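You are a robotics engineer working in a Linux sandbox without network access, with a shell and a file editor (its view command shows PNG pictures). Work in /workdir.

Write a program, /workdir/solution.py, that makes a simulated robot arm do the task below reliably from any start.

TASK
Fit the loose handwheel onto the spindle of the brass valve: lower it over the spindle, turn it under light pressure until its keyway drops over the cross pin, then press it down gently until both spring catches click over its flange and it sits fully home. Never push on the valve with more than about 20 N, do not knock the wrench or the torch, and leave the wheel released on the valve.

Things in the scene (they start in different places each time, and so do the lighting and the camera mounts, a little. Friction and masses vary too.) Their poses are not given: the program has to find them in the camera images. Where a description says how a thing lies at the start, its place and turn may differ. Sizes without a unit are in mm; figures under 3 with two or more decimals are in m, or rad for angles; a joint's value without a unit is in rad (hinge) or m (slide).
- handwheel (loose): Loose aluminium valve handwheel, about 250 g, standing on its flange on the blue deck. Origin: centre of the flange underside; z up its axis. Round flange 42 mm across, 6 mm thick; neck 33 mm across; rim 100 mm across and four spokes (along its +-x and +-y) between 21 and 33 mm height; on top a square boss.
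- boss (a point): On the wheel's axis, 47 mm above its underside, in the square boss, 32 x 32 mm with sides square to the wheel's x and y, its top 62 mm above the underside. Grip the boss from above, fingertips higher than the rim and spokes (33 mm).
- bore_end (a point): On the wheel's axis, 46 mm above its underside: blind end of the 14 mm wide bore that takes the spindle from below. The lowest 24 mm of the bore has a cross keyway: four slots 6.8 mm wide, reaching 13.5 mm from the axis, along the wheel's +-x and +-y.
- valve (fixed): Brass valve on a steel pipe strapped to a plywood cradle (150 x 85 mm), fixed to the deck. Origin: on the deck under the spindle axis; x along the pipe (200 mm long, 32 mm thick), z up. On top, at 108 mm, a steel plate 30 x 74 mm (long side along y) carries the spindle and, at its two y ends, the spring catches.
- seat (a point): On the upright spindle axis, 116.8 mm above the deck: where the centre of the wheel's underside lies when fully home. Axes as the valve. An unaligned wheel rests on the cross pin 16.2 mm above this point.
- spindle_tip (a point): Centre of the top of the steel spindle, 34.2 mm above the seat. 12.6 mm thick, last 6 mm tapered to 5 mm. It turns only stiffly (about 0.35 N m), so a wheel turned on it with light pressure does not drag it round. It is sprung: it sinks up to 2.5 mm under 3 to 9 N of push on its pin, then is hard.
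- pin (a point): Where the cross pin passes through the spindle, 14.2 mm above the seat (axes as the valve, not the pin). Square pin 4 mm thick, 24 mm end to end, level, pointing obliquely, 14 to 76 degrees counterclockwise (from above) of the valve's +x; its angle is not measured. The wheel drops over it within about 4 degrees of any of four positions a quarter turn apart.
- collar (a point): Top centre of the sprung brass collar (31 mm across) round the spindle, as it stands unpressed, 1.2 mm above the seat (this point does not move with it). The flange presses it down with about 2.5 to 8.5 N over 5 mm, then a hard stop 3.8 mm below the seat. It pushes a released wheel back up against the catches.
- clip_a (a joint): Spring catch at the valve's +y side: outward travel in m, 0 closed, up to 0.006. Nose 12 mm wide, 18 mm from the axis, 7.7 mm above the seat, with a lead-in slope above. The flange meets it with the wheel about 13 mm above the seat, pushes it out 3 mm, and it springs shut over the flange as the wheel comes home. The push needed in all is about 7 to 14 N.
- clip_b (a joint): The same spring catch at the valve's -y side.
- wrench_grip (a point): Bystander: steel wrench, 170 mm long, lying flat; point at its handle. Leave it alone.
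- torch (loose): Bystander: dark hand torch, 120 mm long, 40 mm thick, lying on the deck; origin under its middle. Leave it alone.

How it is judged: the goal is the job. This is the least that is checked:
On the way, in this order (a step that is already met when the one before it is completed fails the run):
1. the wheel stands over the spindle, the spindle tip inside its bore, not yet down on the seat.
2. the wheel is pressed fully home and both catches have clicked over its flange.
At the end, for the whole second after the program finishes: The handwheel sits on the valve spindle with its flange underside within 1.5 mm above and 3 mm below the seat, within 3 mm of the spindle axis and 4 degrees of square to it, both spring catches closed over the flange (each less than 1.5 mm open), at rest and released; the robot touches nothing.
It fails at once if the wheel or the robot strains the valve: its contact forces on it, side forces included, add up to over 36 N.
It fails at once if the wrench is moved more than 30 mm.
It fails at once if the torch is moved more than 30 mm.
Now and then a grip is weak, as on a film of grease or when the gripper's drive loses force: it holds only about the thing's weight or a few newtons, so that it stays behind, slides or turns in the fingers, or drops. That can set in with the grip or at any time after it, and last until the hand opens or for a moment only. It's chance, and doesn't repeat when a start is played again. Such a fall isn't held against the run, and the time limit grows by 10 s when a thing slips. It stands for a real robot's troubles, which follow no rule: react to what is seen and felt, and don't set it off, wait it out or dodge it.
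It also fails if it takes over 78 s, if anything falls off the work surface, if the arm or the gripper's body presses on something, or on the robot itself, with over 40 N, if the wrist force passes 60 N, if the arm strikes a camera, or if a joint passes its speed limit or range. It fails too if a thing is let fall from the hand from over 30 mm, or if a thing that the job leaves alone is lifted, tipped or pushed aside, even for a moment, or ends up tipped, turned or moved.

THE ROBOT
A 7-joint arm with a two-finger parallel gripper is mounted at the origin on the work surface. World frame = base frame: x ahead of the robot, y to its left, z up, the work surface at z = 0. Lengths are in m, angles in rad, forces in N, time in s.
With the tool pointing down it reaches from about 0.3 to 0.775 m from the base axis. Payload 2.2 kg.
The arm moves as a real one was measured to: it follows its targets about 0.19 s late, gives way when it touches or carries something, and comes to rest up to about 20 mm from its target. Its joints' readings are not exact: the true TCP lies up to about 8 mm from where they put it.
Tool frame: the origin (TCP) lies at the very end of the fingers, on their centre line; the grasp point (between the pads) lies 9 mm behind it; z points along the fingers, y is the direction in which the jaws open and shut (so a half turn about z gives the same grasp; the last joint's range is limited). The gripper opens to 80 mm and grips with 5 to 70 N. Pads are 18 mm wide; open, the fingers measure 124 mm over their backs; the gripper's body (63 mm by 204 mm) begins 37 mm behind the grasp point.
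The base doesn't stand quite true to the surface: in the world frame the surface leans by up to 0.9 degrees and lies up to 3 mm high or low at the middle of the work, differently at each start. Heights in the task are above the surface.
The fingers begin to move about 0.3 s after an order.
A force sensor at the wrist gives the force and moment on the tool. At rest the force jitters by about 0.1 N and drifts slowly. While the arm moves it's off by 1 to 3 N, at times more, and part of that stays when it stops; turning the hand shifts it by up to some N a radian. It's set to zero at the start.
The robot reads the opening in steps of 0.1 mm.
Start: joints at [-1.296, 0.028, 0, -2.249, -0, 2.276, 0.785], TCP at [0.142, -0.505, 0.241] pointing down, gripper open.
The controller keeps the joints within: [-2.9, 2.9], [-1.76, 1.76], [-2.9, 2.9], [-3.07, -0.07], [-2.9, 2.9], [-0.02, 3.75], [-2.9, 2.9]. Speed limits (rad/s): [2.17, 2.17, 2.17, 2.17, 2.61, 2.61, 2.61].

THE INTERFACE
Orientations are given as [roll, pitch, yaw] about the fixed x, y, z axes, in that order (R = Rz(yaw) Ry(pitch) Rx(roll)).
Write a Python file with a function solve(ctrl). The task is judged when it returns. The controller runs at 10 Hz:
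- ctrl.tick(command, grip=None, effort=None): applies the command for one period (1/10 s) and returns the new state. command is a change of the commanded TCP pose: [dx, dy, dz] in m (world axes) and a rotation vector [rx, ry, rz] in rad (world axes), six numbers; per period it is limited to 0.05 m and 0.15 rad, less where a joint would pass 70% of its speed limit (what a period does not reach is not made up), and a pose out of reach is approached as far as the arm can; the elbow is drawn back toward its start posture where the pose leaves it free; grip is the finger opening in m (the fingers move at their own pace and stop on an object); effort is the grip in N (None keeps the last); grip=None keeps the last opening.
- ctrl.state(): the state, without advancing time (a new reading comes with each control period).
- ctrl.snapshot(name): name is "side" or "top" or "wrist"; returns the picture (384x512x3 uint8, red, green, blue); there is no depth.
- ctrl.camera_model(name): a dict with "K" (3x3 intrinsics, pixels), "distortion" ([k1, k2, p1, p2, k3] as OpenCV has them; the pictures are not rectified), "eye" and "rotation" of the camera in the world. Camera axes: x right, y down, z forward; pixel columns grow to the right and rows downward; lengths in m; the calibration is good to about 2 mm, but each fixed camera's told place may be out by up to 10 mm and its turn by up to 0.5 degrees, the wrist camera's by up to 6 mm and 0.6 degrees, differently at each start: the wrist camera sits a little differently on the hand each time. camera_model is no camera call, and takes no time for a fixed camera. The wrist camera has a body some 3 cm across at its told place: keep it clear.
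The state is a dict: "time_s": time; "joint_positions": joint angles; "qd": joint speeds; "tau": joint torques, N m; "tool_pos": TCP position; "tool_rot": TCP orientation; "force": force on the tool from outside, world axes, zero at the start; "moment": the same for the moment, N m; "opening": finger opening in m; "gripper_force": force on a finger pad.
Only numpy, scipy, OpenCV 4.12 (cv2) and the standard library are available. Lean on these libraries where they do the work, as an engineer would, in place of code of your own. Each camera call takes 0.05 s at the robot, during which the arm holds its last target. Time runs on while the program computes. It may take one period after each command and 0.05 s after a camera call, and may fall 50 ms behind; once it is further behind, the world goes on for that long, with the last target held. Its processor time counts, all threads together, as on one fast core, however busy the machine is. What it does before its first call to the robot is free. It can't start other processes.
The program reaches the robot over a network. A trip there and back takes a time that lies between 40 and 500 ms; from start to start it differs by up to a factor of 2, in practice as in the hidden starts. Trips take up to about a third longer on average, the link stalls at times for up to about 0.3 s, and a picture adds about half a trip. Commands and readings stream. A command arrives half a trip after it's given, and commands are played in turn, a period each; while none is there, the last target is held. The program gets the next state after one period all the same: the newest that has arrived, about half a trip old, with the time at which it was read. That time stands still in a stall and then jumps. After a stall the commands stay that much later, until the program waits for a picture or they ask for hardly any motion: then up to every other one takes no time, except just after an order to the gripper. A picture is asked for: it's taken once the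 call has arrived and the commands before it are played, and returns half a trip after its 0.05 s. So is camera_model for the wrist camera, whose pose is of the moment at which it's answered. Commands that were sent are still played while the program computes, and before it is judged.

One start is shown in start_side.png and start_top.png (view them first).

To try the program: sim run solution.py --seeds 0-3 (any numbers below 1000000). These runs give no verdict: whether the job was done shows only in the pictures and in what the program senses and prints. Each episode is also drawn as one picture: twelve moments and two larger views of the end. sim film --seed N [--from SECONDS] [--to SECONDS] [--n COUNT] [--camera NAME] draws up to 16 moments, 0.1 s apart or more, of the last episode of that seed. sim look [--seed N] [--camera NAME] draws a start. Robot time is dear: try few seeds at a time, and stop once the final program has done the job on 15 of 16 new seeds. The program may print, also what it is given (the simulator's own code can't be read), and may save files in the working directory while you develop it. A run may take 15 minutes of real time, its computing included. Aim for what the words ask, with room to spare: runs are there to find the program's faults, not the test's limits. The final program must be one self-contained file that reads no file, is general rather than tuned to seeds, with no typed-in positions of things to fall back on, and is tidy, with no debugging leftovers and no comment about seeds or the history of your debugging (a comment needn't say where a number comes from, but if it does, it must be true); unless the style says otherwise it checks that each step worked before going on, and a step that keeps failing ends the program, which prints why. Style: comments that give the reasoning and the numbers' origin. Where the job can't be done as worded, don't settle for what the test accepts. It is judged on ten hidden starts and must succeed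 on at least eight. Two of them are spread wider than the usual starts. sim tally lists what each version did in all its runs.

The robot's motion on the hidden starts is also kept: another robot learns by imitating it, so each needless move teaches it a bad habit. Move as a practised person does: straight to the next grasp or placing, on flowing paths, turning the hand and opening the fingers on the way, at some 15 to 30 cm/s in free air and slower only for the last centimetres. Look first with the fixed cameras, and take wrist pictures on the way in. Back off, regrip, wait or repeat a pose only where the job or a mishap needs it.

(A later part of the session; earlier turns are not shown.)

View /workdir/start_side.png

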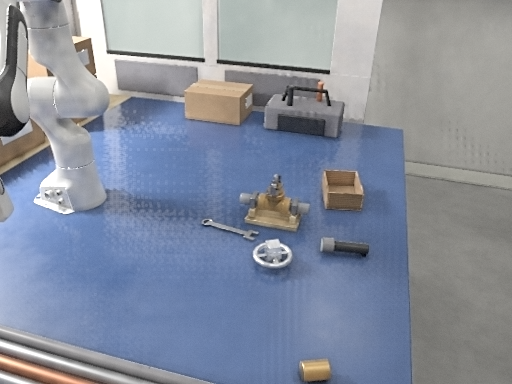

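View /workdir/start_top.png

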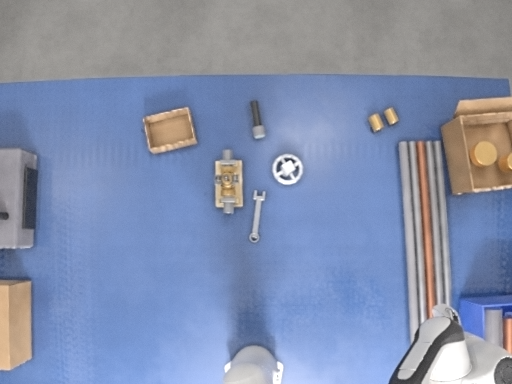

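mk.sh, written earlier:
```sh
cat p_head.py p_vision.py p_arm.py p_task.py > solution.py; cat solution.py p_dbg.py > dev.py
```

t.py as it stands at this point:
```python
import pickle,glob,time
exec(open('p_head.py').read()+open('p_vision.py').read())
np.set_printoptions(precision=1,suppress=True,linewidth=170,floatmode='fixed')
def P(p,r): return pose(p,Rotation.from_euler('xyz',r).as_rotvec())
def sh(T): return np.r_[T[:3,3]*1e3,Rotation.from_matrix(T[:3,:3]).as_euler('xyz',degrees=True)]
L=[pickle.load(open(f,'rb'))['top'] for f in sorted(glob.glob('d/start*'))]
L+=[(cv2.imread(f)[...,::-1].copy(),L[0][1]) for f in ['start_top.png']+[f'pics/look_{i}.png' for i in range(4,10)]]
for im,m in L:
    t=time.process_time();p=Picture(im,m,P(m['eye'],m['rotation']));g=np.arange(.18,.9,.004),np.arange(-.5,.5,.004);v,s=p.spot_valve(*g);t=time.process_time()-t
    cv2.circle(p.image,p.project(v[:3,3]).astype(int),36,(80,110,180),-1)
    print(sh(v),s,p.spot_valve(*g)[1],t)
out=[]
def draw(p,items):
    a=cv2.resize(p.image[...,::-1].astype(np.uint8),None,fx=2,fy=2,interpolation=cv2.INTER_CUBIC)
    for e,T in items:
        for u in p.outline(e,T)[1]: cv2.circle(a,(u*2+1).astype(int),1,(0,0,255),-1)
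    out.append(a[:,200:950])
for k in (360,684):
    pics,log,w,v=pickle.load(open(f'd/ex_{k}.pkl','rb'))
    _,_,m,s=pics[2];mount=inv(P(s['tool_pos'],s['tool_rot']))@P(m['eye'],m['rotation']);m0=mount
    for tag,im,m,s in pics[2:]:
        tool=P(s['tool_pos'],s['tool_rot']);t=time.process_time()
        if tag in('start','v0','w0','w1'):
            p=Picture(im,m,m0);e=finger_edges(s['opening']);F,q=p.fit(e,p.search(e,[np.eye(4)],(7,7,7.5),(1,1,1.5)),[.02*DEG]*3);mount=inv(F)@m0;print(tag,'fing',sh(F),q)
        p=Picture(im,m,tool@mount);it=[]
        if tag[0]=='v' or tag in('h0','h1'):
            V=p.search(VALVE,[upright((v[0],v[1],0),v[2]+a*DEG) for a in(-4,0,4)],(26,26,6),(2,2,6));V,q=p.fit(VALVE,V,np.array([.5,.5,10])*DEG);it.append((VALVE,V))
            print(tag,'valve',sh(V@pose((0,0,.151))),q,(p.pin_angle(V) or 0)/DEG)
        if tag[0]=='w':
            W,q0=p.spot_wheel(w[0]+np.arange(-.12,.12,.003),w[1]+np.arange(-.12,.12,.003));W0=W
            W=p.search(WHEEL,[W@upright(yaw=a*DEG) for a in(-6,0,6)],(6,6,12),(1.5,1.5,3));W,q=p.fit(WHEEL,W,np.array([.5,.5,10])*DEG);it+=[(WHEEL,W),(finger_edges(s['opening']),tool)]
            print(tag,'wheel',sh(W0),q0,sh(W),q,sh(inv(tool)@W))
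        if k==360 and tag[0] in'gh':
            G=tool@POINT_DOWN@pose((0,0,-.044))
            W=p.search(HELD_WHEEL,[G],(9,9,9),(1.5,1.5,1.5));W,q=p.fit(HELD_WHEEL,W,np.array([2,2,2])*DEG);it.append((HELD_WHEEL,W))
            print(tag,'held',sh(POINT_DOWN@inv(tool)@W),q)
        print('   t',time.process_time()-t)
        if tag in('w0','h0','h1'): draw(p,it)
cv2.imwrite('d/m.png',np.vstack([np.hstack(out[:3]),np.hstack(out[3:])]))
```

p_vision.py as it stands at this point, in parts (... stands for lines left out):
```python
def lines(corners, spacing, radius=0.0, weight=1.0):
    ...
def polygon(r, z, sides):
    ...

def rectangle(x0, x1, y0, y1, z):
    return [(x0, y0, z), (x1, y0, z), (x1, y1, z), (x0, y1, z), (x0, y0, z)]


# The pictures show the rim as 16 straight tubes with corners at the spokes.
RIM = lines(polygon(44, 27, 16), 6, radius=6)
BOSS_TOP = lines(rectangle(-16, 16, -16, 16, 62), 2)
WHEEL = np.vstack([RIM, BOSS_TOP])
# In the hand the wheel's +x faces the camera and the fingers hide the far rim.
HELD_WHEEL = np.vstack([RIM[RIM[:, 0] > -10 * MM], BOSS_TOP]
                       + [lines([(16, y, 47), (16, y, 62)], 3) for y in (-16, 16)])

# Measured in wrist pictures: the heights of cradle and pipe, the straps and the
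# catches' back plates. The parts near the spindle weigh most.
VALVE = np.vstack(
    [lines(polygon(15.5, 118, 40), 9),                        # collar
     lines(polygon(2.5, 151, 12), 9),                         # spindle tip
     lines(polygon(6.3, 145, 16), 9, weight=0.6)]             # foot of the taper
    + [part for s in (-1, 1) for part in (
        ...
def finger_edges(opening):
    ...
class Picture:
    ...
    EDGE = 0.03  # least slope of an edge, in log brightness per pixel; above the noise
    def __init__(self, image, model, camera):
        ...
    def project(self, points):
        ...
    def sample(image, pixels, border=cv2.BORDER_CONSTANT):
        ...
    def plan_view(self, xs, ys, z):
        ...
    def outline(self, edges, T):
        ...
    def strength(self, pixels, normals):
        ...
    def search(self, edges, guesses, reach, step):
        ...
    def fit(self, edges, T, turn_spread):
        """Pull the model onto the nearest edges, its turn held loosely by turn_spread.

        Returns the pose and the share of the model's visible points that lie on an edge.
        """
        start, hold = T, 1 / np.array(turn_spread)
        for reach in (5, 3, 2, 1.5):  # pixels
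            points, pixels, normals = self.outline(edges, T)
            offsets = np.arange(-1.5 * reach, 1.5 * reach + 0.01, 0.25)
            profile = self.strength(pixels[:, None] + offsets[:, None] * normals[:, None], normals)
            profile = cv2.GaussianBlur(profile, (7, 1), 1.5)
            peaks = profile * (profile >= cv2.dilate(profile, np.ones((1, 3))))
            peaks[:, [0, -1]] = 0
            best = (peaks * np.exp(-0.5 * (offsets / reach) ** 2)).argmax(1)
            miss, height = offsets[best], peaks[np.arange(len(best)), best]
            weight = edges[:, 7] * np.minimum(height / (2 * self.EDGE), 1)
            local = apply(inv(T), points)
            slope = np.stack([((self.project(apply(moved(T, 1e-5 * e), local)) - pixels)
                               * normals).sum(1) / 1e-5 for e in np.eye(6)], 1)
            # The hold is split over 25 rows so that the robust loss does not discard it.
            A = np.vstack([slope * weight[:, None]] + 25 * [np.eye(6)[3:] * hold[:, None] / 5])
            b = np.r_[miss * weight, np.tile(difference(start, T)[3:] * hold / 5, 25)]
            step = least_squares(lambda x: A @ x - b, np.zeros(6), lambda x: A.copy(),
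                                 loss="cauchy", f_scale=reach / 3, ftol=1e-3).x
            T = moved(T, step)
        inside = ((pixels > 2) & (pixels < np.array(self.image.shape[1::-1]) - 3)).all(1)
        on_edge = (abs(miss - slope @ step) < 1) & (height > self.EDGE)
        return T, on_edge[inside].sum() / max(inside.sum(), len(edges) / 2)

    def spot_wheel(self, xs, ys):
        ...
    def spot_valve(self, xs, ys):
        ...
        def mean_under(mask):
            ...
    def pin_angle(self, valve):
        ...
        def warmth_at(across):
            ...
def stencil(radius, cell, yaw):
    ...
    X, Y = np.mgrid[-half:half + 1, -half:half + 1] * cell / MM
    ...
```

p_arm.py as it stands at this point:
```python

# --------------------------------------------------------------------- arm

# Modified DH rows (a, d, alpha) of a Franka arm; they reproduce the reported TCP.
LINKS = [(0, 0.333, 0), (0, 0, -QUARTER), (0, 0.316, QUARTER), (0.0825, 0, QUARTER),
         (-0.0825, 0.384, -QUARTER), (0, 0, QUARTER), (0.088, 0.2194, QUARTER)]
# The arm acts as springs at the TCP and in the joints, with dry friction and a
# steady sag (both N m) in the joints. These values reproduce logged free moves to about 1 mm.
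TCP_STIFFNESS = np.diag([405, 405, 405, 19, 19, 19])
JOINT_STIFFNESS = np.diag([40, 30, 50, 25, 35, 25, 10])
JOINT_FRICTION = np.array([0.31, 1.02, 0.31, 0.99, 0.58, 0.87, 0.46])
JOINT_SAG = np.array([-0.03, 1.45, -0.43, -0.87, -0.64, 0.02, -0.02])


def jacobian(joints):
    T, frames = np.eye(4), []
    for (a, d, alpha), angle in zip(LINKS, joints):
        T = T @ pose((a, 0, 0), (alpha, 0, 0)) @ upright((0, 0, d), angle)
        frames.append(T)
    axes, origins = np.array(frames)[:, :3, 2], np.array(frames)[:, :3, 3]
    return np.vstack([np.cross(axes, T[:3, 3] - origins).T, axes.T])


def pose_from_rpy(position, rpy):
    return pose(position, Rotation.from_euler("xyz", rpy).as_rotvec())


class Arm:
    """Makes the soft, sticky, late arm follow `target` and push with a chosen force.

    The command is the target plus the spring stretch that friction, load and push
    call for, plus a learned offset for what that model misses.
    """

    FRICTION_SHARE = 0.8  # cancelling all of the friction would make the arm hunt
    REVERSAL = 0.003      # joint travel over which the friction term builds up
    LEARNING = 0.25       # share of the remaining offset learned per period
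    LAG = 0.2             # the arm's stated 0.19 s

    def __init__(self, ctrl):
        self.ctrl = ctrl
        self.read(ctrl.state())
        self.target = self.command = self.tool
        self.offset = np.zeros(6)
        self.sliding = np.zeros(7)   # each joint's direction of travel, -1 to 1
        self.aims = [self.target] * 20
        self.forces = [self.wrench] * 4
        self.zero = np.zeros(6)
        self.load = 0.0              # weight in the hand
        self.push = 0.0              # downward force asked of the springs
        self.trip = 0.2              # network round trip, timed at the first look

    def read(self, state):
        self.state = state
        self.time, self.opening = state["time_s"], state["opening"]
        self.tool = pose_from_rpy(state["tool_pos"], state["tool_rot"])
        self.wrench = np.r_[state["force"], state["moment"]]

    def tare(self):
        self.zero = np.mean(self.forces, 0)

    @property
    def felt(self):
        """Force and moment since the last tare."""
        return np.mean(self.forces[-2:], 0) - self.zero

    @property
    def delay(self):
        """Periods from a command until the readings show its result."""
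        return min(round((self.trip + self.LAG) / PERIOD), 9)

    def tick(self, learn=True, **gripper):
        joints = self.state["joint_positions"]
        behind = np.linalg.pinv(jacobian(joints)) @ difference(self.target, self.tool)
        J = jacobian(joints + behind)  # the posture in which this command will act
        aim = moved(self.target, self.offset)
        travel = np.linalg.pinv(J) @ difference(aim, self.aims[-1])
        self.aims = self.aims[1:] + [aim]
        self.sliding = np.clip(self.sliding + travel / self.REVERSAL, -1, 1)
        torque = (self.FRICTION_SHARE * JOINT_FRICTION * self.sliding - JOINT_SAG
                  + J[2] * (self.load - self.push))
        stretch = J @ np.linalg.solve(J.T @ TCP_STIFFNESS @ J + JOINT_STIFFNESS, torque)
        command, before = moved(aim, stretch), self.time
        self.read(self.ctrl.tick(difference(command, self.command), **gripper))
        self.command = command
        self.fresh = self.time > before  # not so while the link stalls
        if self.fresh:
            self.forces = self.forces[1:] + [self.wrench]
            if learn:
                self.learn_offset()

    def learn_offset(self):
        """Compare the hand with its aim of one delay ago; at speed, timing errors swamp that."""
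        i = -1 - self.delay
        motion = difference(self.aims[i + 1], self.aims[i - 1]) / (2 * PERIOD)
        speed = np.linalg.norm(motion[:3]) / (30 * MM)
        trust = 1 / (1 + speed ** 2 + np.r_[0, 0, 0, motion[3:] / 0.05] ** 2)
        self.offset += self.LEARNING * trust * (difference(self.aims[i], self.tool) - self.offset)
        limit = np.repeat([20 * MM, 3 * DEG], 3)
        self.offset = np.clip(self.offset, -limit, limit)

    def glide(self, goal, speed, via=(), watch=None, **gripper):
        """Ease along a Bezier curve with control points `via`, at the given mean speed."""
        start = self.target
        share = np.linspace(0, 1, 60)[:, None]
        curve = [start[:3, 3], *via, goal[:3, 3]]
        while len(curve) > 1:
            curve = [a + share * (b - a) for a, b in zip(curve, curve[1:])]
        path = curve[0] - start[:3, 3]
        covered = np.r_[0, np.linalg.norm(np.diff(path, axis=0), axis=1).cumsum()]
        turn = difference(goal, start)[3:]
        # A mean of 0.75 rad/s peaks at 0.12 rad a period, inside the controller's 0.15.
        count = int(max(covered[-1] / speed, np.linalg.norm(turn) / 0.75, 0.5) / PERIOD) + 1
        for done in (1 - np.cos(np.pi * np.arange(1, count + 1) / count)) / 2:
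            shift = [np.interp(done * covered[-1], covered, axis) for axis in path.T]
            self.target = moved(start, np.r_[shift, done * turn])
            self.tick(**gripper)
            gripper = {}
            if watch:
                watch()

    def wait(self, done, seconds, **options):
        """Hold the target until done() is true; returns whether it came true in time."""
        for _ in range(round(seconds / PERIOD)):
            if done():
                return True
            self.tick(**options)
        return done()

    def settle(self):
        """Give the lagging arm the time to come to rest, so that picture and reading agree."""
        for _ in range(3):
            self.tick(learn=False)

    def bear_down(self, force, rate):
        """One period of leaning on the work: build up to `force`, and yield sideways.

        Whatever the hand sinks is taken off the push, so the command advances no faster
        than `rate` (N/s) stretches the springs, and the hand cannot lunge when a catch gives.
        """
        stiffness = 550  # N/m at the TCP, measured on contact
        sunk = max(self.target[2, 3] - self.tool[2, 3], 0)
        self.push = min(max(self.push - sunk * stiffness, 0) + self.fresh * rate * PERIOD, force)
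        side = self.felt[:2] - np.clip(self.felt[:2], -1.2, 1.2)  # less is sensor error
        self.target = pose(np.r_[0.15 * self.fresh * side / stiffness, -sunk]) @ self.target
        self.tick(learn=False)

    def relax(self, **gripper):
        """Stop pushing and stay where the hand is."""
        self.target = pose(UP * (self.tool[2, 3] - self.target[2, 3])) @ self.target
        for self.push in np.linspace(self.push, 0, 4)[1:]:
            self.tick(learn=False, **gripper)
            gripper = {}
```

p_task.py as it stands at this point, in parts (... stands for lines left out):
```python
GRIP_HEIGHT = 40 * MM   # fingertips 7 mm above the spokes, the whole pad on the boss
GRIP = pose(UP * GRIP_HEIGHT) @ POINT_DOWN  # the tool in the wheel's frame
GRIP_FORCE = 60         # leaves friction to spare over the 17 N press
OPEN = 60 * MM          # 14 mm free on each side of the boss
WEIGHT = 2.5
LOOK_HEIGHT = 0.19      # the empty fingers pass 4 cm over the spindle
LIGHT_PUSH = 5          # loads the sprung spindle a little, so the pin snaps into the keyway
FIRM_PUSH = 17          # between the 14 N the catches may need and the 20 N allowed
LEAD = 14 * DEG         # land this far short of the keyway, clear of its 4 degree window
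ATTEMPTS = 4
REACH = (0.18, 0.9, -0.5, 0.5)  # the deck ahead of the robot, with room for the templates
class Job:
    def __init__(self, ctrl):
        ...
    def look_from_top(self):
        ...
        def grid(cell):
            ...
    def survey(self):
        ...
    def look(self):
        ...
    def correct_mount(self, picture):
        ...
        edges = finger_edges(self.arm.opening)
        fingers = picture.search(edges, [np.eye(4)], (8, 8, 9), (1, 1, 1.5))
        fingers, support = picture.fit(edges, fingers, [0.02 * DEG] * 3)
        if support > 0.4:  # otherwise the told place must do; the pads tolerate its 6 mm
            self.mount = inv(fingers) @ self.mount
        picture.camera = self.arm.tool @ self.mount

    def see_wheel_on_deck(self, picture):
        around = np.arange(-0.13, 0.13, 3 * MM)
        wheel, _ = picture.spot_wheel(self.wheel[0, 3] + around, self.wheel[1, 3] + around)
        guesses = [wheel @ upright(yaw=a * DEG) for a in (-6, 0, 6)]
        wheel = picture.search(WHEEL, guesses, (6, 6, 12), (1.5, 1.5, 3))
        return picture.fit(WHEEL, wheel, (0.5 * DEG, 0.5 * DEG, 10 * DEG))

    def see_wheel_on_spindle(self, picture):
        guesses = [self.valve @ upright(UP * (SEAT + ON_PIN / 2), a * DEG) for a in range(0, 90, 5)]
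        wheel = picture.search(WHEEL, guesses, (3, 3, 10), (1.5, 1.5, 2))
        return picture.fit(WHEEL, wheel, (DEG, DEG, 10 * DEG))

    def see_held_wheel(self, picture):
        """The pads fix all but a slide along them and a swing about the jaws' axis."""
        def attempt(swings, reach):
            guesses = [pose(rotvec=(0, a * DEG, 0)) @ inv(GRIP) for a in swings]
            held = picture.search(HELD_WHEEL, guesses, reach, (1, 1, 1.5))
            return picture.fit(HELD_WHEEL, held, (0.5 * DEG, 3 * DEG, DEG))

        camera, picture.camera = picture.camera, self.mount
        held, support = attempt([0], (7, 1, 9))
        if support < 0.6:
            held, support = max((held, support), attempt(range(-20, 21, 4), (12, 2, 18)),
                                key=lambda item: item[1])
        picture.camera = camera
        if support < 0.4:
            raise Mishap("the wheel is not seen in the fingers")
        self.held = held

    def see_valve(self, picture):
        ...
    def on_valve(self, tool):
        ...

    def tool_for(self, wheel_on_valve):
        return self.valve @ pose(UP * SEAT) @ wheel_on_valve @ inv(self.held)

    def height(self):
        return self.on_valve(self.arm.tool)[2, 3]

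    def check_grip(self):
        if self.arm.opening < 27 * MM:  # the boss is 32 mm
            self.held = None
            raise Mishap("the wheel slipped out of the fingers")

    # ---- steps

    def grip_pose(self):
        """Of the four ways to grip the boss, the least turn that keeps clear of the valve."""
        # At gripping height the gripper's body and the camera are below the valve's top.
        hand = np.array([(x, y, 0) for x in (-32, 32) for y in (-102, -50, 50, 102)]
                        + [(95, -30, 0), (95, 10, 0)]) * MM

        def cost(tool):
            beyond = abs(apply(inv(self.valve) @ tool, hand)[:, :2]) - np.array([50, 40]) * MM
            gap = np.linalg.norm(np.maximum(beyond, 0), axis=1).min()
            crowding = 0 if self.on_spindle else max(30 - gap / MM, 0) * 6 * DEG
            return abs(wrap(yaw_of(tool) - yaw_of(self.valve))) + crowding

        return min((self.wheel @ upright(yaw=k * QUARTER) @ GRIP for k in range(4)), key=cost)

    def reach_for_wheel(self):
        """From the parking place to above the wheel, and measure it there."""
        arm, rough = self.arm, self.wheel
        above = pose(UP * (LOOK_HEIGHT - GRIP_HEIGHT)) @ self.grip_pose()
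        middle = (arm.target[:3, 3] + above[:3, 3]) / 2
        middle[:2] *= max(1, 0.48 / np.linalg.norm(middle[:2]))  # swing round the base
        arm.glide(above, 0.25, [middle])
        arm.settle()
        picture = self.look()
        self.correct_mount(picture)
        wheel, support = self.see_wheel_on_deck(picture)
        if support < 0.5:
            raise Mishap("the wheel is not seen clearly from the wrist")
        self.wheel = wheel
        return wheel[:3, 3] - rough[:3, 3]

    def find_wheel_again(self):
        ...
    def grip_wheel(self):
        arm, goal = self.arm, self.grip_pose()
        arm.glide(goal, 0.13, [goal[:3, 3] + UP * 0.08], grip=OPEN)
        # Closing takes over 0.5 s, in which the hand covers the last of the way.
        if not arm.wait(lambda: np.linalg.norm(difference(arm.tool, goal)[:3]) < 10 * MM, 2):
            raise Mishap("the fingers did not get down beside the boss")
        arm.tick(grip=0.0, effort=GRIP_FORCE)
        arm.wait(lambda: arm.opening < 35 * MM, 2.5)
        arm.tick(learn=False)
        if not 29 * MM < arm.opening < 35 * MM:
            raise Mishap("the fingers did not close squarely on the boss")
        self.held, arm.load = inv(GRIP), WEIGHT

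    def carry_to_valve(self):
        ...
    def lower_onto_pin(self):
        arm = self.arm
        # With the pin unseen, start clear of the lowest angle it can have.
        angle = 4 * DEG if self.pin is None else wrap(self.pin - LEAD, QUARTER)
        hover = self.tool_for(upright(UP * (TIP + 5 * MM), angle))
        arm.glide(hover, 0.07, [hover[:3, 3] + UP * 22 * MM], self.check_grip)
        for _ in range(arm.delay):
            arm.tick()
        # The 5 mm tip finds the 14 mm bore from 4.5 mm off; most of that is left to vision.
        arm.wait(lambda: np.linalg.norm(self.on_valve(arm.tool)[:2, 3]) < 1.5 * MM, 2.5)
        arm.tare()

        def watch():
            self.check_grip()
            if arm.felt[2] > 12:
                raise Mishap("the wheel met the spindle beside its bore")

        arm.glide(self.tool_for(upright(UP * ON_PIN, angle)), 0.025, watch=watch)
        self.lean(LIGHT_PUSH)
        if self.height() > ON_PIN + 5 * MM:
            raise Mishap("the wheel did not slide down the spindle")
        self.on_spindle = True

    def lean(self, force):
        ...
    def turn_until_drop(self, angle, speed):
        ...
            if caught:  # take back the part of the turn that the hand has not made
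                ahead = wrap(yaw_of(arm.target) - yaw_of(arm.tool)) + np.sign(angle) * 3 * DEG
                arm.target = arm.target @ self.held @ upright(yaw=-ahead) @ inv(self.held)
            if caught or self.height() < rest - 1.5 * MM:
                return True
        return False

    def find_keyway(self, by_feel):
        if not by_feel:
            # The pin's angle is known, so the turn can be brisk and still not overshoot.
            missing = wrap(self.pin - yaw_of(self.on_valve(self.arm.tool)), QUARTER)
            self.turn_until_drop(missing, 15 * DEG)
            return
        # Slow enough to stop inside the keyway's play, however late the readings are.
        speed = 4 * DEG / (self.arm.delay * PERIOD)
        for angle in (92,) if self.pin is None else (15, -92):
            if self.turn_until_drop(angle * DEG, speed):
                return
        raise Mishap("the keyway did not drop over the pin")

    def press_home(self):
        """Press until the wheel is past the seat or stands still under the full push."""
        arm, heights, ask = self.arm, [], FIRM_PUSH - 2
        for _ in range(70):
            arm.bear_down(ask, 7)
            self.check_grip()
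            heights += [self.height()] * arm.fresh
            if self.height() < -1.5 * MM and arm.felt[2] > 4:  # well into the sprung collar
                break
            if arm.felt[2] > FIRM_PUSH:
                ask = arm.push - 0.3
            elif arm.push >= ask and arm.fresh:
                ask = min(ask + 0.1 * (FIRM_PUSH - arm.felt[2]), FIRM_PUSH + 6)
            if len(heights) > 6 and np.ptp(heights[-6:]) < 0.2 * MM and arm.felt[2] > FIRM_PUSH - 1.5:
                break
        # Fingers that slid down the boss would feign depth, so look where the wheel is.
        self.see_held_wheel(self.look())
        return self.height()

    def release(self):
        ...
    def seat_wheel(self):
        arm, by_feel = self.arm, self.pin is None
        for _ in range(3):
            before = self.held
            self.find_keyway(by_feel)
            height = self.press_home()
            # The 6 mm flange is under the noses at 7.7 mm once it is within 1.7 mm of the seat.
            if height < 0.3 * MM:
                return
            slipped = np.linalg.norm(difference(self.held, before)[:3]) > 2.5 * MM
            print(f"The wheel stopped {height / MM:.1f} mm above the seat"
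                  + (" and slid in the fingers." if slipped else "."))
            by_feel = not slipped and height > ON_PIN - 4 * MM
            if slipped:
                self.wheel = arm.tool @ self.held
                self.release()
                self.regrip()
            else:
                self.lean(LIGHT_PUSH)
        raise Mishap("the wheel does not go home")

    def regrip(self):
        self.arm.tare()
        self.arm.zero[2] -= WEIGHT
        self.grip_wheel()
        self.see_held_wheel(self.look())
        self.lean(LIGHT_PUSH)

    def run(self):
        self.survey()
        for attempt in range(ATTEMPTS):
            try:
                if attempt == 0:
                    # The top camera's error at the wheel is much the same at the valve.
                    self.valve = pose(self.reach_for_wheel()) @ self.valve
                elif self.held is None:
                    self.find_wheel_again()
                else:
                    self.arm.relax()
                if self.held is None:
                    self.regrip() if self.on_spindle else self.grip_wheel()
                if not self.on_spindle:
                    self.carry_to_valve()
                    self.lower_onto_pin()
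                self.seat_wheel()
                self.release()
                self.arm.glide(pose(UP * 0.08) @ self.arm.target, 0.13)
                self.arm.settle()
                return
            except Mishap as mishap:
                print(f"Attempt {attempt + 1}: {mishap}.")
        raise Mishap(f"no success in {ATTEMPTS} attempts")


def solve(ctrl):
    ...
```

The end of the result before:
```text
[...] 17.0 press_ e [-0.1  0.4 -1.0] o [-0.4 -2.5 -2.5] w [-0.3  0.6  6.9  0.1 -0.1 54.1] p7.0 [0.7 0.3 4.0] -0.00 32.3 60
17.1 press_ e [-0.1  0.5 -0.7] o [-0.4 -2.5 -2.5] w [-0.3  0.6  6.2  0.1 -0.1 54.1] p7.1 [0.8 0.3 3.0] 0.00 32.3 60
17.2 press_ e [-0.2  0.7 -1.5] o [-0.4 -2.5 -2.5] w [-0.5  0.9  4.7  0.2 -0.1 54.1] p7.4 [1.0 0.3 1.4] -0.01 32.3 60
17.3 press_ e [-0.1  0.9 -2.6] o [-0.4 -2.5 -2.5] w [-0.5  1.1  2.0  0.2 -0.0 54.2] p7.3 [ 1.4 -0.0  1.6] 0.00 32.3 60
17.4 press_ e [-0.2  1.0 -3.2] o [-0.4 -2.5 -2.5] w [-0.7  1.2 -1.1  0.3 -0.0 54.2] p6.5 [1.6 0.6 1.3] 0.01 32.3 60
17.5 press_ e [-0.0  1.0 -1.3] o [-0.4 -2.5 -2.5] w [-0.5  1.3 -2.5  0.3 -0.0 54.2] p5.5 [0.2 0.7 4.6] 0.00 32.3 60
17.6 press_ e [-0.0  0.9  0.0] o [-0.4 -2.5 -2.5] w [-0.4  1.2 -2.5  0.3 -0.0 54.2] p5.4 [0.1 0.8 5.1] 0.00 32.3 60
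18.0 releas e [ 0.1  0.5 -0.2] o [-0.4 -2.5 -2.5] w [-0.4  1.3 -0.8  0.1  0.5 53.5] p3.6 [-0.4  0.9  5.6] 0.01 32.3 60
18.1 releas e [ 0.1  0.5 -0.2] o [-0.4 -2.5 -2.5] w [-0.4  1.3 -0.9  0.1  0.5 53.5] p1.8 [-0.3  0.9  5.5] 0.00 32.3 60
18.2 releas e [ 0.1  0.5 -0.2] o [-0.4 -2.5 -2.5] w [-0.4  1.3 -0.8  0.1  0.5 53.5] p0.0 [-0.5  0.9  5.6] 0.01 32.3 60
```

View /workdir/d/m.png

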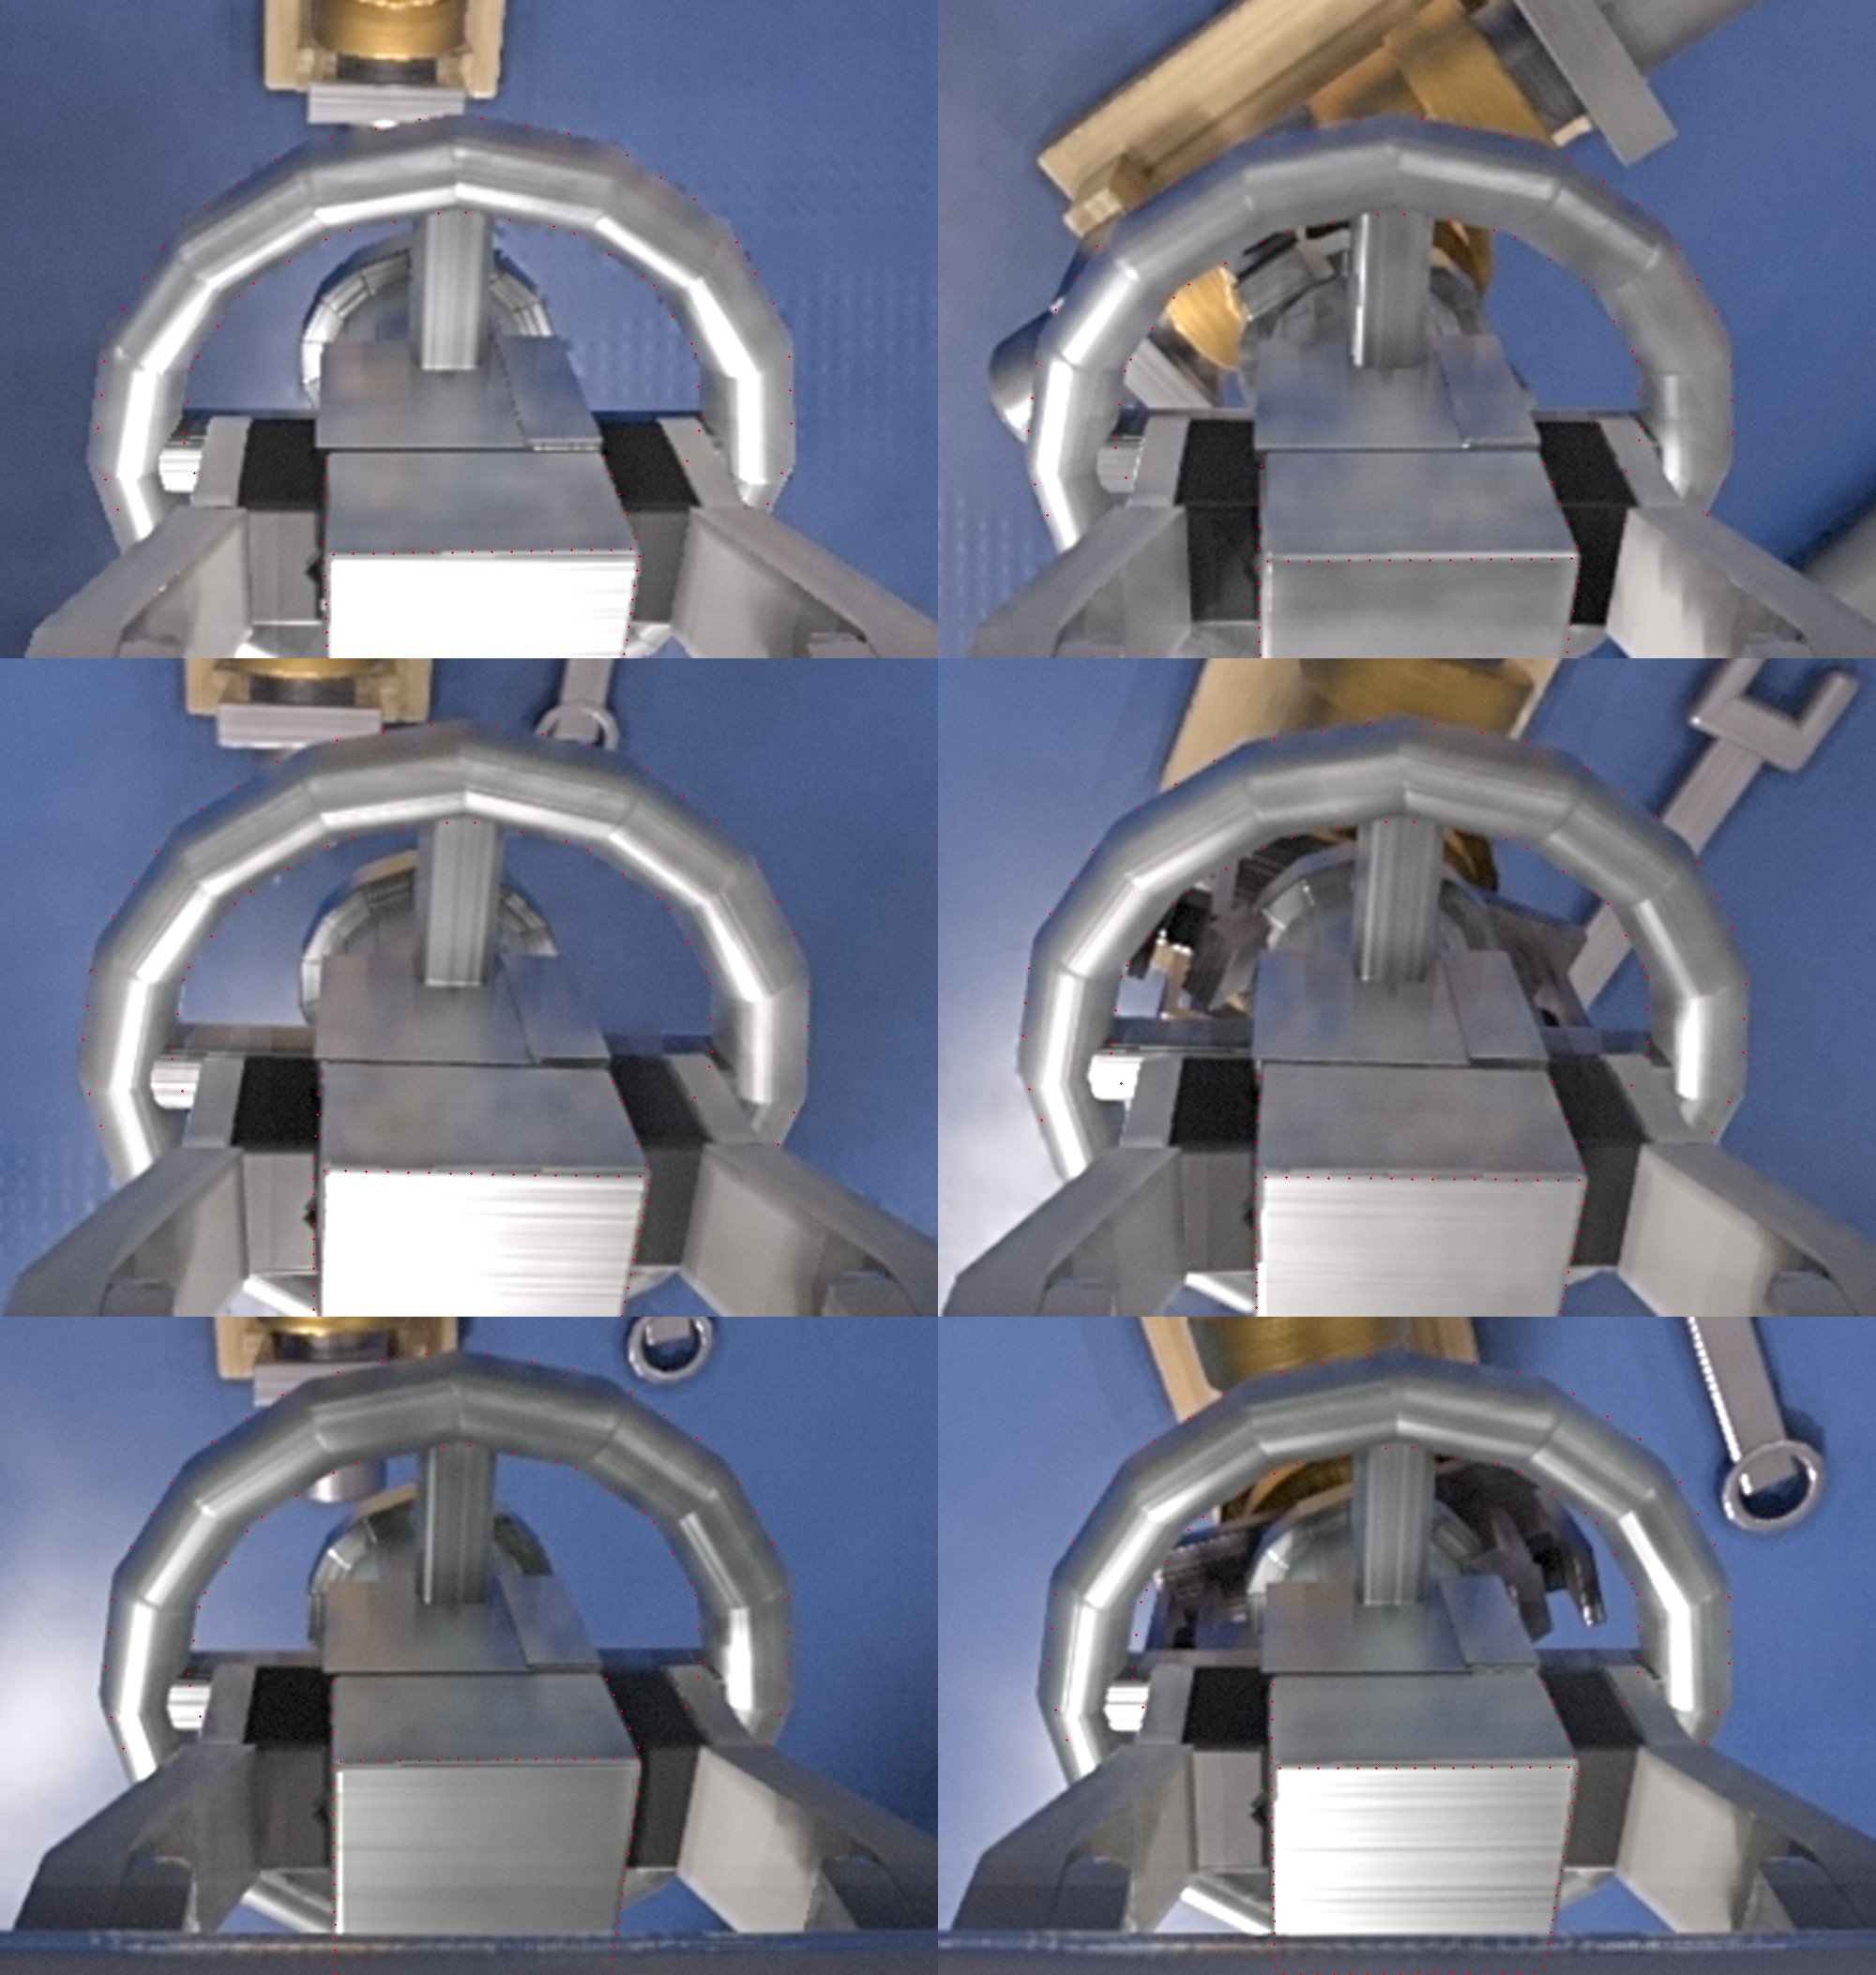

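```bash
cd /workdir; cat > t.py <<'E'
exec(open('dev.py').read())
import glob
D=[pickle.load(open(f,'rb')) for f in sorted(glob.glob('d/r_*'))]
base=[RIM[RIM[:,0]>0]]
boss=lambda c:[lines([(-6,-16+c,62-c),(16-c,-16+c,62-c),(16-c,16-c,62-c),(-6,16-c,62-c)],2)]+[lines([(16,y,47),(16,y,62)],3) for y in(-16,16)]
seam=[lines([(16.3,-16,46),(16.3,16,46)],2)]
fl=lines(polygon(21,0,48),9);fl=[fl[(fl[:,0]>.008)&(abs(fl[:,1])>.008)]]
sp=[lines([(19,0,27),(36,0,27)],3,5)]
for name,M,pr,n2 in [('old',HELD_WHEEL,(.5,3,1),1),('old tight',HELD_WHEEL,(.3,.3,.5),2),('seam',np.vstack(base+boss(.3)+seam),(.3,1,.5),2),('seam fl',np.vstack(base+boss(.3)+seam+fl),(.3,1,.5),2),('seam fl tight',np.vstack(base+boss(.3)+seam+fl),(.3,.3,.5),2),('seam fl0 tight',np.vstack(base+boss(0)+seam+fl),(.3,.3,.5),2)]:
    rows=[]
    for L,P,lens in D:
        H=[]
        for n,im,cam,T,R,q in P:
            if n=='valve':V=R
            if n!='held':continue
            p=Picture(im,lens,cam);T=p.search(M,[inv(GRIP)],(9,1,9),(1,1,1))
            for _ in range(n2):T,q=p.fit(M,T,np.array(pr)*DEG)
            H.append((T,q))
        l=[l for l in L if l['ph']=='lean'][-1];w=pose(-UP*SEAT)@inv(V)@l['tool']@H[0][0]
        rows.append(np.r_[w[:3,3]*1e3+[0,0,(l['felt'][2]-3)*.417-16.2],difference(H[1][0],H[0][0])[:3]*1e3,sh(H[0][0])[4],H[0][1]*10,H[1][1]*10])
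    r=np.array(rows);print(name,r.mean(0),r.std(0),abs(r).max(0))
E
OMP_NUM_THREADS=1 python3 t.py
```

```text
old [-0.1  0.2 -1.0  0.2 -0.0 -0.2  1.4  7.0  7.4] [0.6 0.5 0.6 0.8 0.3 0.9 0.5 0.5 0.4] [1.0 0.9 2.1 1.7 0.5 2.1 2.2 7.7 8.1]
old tight [-0.6  0.2 -0.1  0.1 -0.1 -0.3  0.2  6.4  6.8] [0.6 0.6 0.7 0.2 0.3 0.6 0.1 0.5 0.8] [1.2 1.3 1.6 0.7 0.8 1.7 0.4 7.1 8.3]
seam [-0.2  0.3  0.0 -0.0 -0.1 -0.2  0.8  7.5  7.9] [0.5 0.4 0.6 0.5 0.1 0.4 0.6 0.5 0.6] [0.8 0.9 1.2 1.2 0.3 0.9 1.5 8.3 8.6]
seam fl [-0.3  0.3  0.1  0.3 -0.0  0.0  0.6  7.2  7.6] [0.6 0.4 0.5 0.5 0.1 0.2 0.6 0.5 0.6] [1.0 0.9 1.3 1.6 0.2 0.4 1.3 8.1 8.3]
seam fl tight [-0.5  0.3  0.4  0.1 -0.0 -0.0  0.3  7.1  7.5] [0.6 0.4 0.3 0.1 0.1 0.3 0.2 0.5 0.5] [1.1 0.9 1.0 0.3 0.1 0.5 0.6 7.9 8.1]
seam fl0 tight [-0.5  0.3 -0.1  0.2 -0.0 -0.1  0.4  7.0  7.3] [0.6 0.6 0.4 0.2 0.2 0.3 0.2 0.7 0.5] [1.3 1.4 0.7 0.8 0.4 0.7 0.6 8.1 8.4]
```

```bash
cd /workdir; python3 - <<'E'
def sub(f,*pairs):
    s=open(f).read()
    for a,b in pairs:
        if isinstance(a,tuple):
            i=s.index(a[0]);j=s.index(a[1],i);s=s[:i]+b+s[j:]
        else:
            assert s.count(a)==1,a;s=s.replace(a,b)
    open(f,'w').write(s)
sub('p_vision.py',(("BOSS_TOP = ","# Measured in wrist pictures: the h"),'''WHEEL = np.vstack([RIM, lines(rectangle(-16, 16, -16, 16, 62), 2)])
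# In the hand the wheel's +x faces the camera and the fingers hide the far half. The
# rim mirrors the deck, so the crisp edges of flange and boss are needed as well.
FLANGE = lines(polygon(21, 0, 48), 9)
HELD_WHEEL = np.vstack(
    [RIM[RIM[:, 0] > 0],
     FLANGE[(FLANGE[:, 0] > 8 * MM) & (abs(FLANGE[:, 1]) > 8 * MM)],
     # Measured: the middle of the chamfer round the boss's top, and the step below it.
     lines(rectangle(-6, 15.7, -15.7, 15.7, 61.7)[:4], 2),
     lines([(16.3, -16, 46), (16.3, 16, 46)], 2)]
    + [lines([(16, y, 47), (16, y, 62)], 3) for y in (-16, 16)])

'''),("for reach in (5, 3, 2, 1.5):","for reach in (5, 3, 3, 2, 1.5):"))
sub('p_arm.py',("/ (30 * MM)","/ (22 * MM)"))
sub('p_task.py',
(("        def attempt(swings","        if support < 0.4:\n            raise Mishap(\"the wheel is not seen in"),'''        def attempt(swings, reach, step, spread):
            guesses = [pose(rotvec=(0, a * DEG, 0)) @ inv(GRIP) for a in swings]
            held = picture.search(HELD_WHEEL, guesses, reach, (step, 1, step))
            return picture.fit(HELD_WHEEL, held, np.array([0.3, spread, 0.5]) * DEG)

        camera, picture.camera = picture.camera, self.mount
        held, support = attempt([0], (9, 1, 9), 1, 0.3)
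        # A free swing makes the fit noisier, so it has to match clearly better.
        if support < 0.65:
            swung, better = attempt(range(-20, 21, 4), (12, 1, 18), 1.5, 3)
            if better > support + 0.08:
                held, support = swung, better
        picture.camera = camera
'''),
(("    def see_wheel_on_deck","    def see_wheel_on_spindle"),'''    def see_wheel_on_deck(self, picture):
        around = np.arange(-0.19, 0.19, 3 * MM)
        wheel, _ = picture.spot_wheel(self.wheel[0, 3] + around, self.wheel[1, 3] + around)
        guesses = [wheel @ upright(yaw=a * DEG) for a in (-6, 0, 6)]
        wheel = picture.search(WHEEL, guesses, (6, 6, 12), (1.5, 1.5, 3))
        level, support = picture.fit(WHEEL, wheel, (0.5 * DEG, 0.5 * DEG, 10 * DEG))
        if support > 0.6:
            return level, support
        # A wheel that slipped may have come to stand aslant on something.
        slants = np.arange(-12, 13, 6) * DEG
        guesses = [wheel @ pose(rotvec=(a, b, 0)) for a in slants for b in slants]
        wheel = picture.search(WHEEL, guesses, (10, 10, 9), (2, 2, 3))
        return picture.fit(WHEEL, wheel, [10 * DEG] * 3)

'''),
(("        def cost(tool):","    def reach_for_wheel"),'''        def gap(tool):
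            if self.on_spindle:
                return np.inf
            beyond = abs(apply(inv(self.valve) @ tool, hand)[:, :2]) - np.array([30, 40]) * MM
            return np.linalg.norm(np.maximum(beyond, 0), axis=1).min()

        def cost(tool):  # each mm of gap below 35 mm is worth 6 degrees of turn
            turn = abs(wrap(yaw_of(tool) - yaw_of(self.valve)))
            return turn + max(35 - gap(tool) / MM, 0) * 6 * DEG

        tool = min((self.wheel @ upright(yaw=k * QUARTER) @ GRIP for k in range(4)), key=cost)
        if gap(tool) < 5 * MM:
            raise Mishap("the wheel stands too close to the valve to be gripped")
        return tool

'''),
("for y in (-102, -50, 50, 102)]","for y in (-102, -50, 0, 50, 102)]"),
("        arm.glide(goal, 0.13, [goal[:3, 3] + UP * 0.08], grip=OPEN)\n",
 "        halfway = np.r_[goal[:2, 3], (arm.target[2, 3] + goal[2, 3]) / 2]  # end straight down\n        arm.glide(goal, 0.13, [halfway], grip=OPEN)\n"),
("< 1.5 * MM, 2.5)","< 1.8 * MM, 2.5)"),
(("    def find_keyway","    def press_home"),'''    def find_keyway(self, by_feel):
        arm = self.arm
        if not self.rests_on_pin():
            return
        if not by_feel:
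            # The pin's angle is known, so the turn can be brisk and still not overshoot.
            missing = wrap(self.pin - yaw_of(self.on_valve(arm.tool)), QUARTER)
            self.turn_until_drop(missing, 15 * DEG)
            return
        # The hand turns on for one delay after the drop; that must fit the 4 degree window.
        speed = 3 * DEG / (arm.delay * PERIOD)
        for angle in (92,) if self.pin is None else (15, -92):
            if self.turn_until_drop(angle * DEG, speed):
                self.pin = yaw_of(self.on_valve(arm.target))
                return
        raise Mishap("the keyway did not drop over the pin")

'''),
("    def check_grip(self):",'''    def rests_on_pin(self):
        """The spindle sinks 2.5 mm at most; 1.5 mm more allows for error."""
        return self.height() > ON_PIN - 4 * MM

    def check_grip(self):'''),
("by_feel = not slipped and height > ON_PIN - 4 * MM","by_feel = self.pin is None or not slipped"),
("        self.arm.zero[2] -= WEIGHT\n","        self.arm.zero[2] -= WEIGHT  # the wheel's weight already rests on the valve\n"),
("                    self.regrip() if self.on_spindle else self.grip_wheel()\n","                    grip = self.regrip if self.on_spindle else self.grip_wheel\n                    grip()\n"),
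)
E
sh mk.sh
mkf(){ (cat dev.py; cat) > f_$1.py; }
mkf drop <<'E'
_t=Arm.tick;S={'n':0}
def tk(a,learn=True,**g):
    if a.load and S['n']==0 and a.tool[2,3]>.07: S['n']=1;g=dict(grip=.036)
    elif 0<S['n']<5:
        S['n']+=1
        if S['n']==5:g=dict(grip=0.)
    _t(a,learn,**g)
Arm.tick=tk
E
mkf weak <<'E'
_p=Job.find_keyway;S={'n':0}
def p(j,b):
    if not S['n']: S['n']=1;j.arm.tick(learn=False,grip=.033,effort=5)
    return _p(j,b)
Job.find_keyway=p
E
mkf off <<'E'
_v=Job.see_valve;S={'n':0}
def v(j,p):
    _v(j,p)
    if not S['n']: S['n']=1;j.valve=j.valve@pose((.006,.005,0))
    j.pin+=12*DEG if 0 else -12*DEG
Job.see_valve=v
E
mkf blind <<'E'
_v=Job.see_valve
def v(j,p): _v(j,p);print('true pin',j.pin/DEG);j.pin=None;j.valve=j.valve@pose((-.002,.002,0))
Job.see_valve=v
E
sim run f_drop.py --seeds 8; sim run f_weak.py --seeds 9; sim run f_off.py --seeds 10; sim run f_blind.py --seeds 11
```

```text
seed 8: ran (34.49 s, 0.31 s of it while the program computed)
  peaks (forces smoothed over 0.04 s; joint_speed as a share of its limit): {'wrist_N': 3.11, 'joint_speed': 0.27}
  printed:
    4.3 fing [-0.6 -2.3 -2.2 -0.0  0.0  0.0] 0.80
    4.3 wheel [539.8 185.0   2.1  -0.7  -0.1  30.8] 0.81
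    Attempt 1: the wheel slipped out of the fingers.
    10.6 wheel [ 495.0 -223.6   -5.1   -0.1   -0.1    8.5] 0.39
    10.6 wheel [ 498.4 -230.8  -13.1   -9.2   -6.6    8.9] 0.39
    16.9 fing [-0.1  0.1  0.2 -0.0  0.0 -0.0] 0.85
    16.9 wheel [623.7 120.4  10.8   0.3  -0.2  53.5] 0.63
    Attempt 2: the fingers did not close squarely on the boss.
    22.8 wheel [628.7 116.9  10.9   0.2  -0.3  53.4] 0.66
    Attempt 3: the fingers did not close squarely on the boss.
    28.7 wheel [632.9 114.3  10.9   0.1  -0.3  53.6] 0.65
    Attempt 4: the fingers did not close squarely on the boss.
    Stopped: no success in 4 attempts.
    tag 544_-206 pin None trip 0.13 maxFz 1.8 min h 99.0
seed 8 drawn, picture: /workdir/pics/film_13_8.png
1 run
seed 9: ran (18.65 s, 0.18 s of it while the program computed)
  peaks (forces smoothed over 0.04 s; joint_speed as a share of its limit): {'wrist_N': 3.94, 'joint_speed': 0.33}
  printed:
    3.4 fing [ 0.4  2.4 -2.2  0.0 -0.0 -0.0] 0.86
    3.4 wheel [ 614.0 -193.3    1.3   -1.5    0.8   33.1] 0.87
    8.8 held [   2.3   -0.3   38.4 -179.8   -0.0   -0.1] 0.74
    8.8 valve [449.3 187.4   1.5  -0.3  -0.1  11.2] 0.72
    15.6 held [  2.6  -0.4  35.5 179.8   0.1  -0.1] 0.74
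    The wheel is home and released.
    tag 449_187 pin 41.2 trip 0.10 maxFz 5.2 min h -2.4
seed 9 drawn, picture: /workdir/pics/film_14_9.png
1 run
seed 10: ran (29.4 s, 0.23 s of it while the program computed)
  peaks (forces smoothed over 0.04 s; joint_speed as a share of its limit): {'wrist_N': 14.48, 'joint_speed': 0.39}
  printed:
    4.2 fing [-3.0 -3.4  1.9  0.0 -0.0 -0.0] 0.77
    4.2 wheel [473.3 158.5   5.1  -0.4  -0.4  65.2] 0.91
    9.9 held [  -5.8    0.0   38.3 -179.9    0.1    0.0] 0.81
    9.9 valve [ 612.5 -291.6    1.7   -0.3    0.2  -13.9] 0.73
    Attempt 1: the wheel did not slide down the spindle.
    15.1 held [  -5.8    0.0   38.2 -179.9    0.1    0.0] 0.79
    15.1 valve [ 610.6 -292.9    1.8   -0.5    0.4  -13.9] 0.77
    22.8 held [  -5.7    0.0   37.8 -179.9   -0.0    0.0] 0.81
    The wheel stopped 13.0 mm above the seat.
    26.3 held [  -5.6    0.1   38.0 -179.9    0.2   -0.0] 0.84
    The wheel is home and released.
    tag 610_-292 pin -20.4 trip 0.14 maxFz 16.7 min h -3.3
seed 10 drawn, picture: /workdir/pics/film_15_10.png
1 run
seed 11: ran (23.4 s, 0.19 s of it while the program computed)
  peaks (forces smoothed over 0.04 s; joint_speed as a share of its limit): {'wrist_N': 4.32, 'joint_speed': 0.33}
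  printed:
    4.5 fing [-4.2  1.4  0.7 -0.0 -0.0  0.0] 0.93
    4.5 wheel [421.6 292.4  -4.7  -0.7  -1.3  10.5] 0.88
    10.4 held [ -5.6   0.3  37.4 179.9   0.0   0.2] 0.65
    10.4 valve [ 404.5 -192.6   -0.5   -1.4   -0.5  -18.9] 0.70
    true pin 53.0
    20.3 held [  -5.0    0.0   36.4 -180.0    0.3    0.2] 0.76
    The wheel is home and released.
    tag 403_-190 pin 50.5 trip 0.13 maxFz 5.8 min h -1.9
seed 11 drawn, picture: /workdir/pics/film_16_11.png
1 run
```

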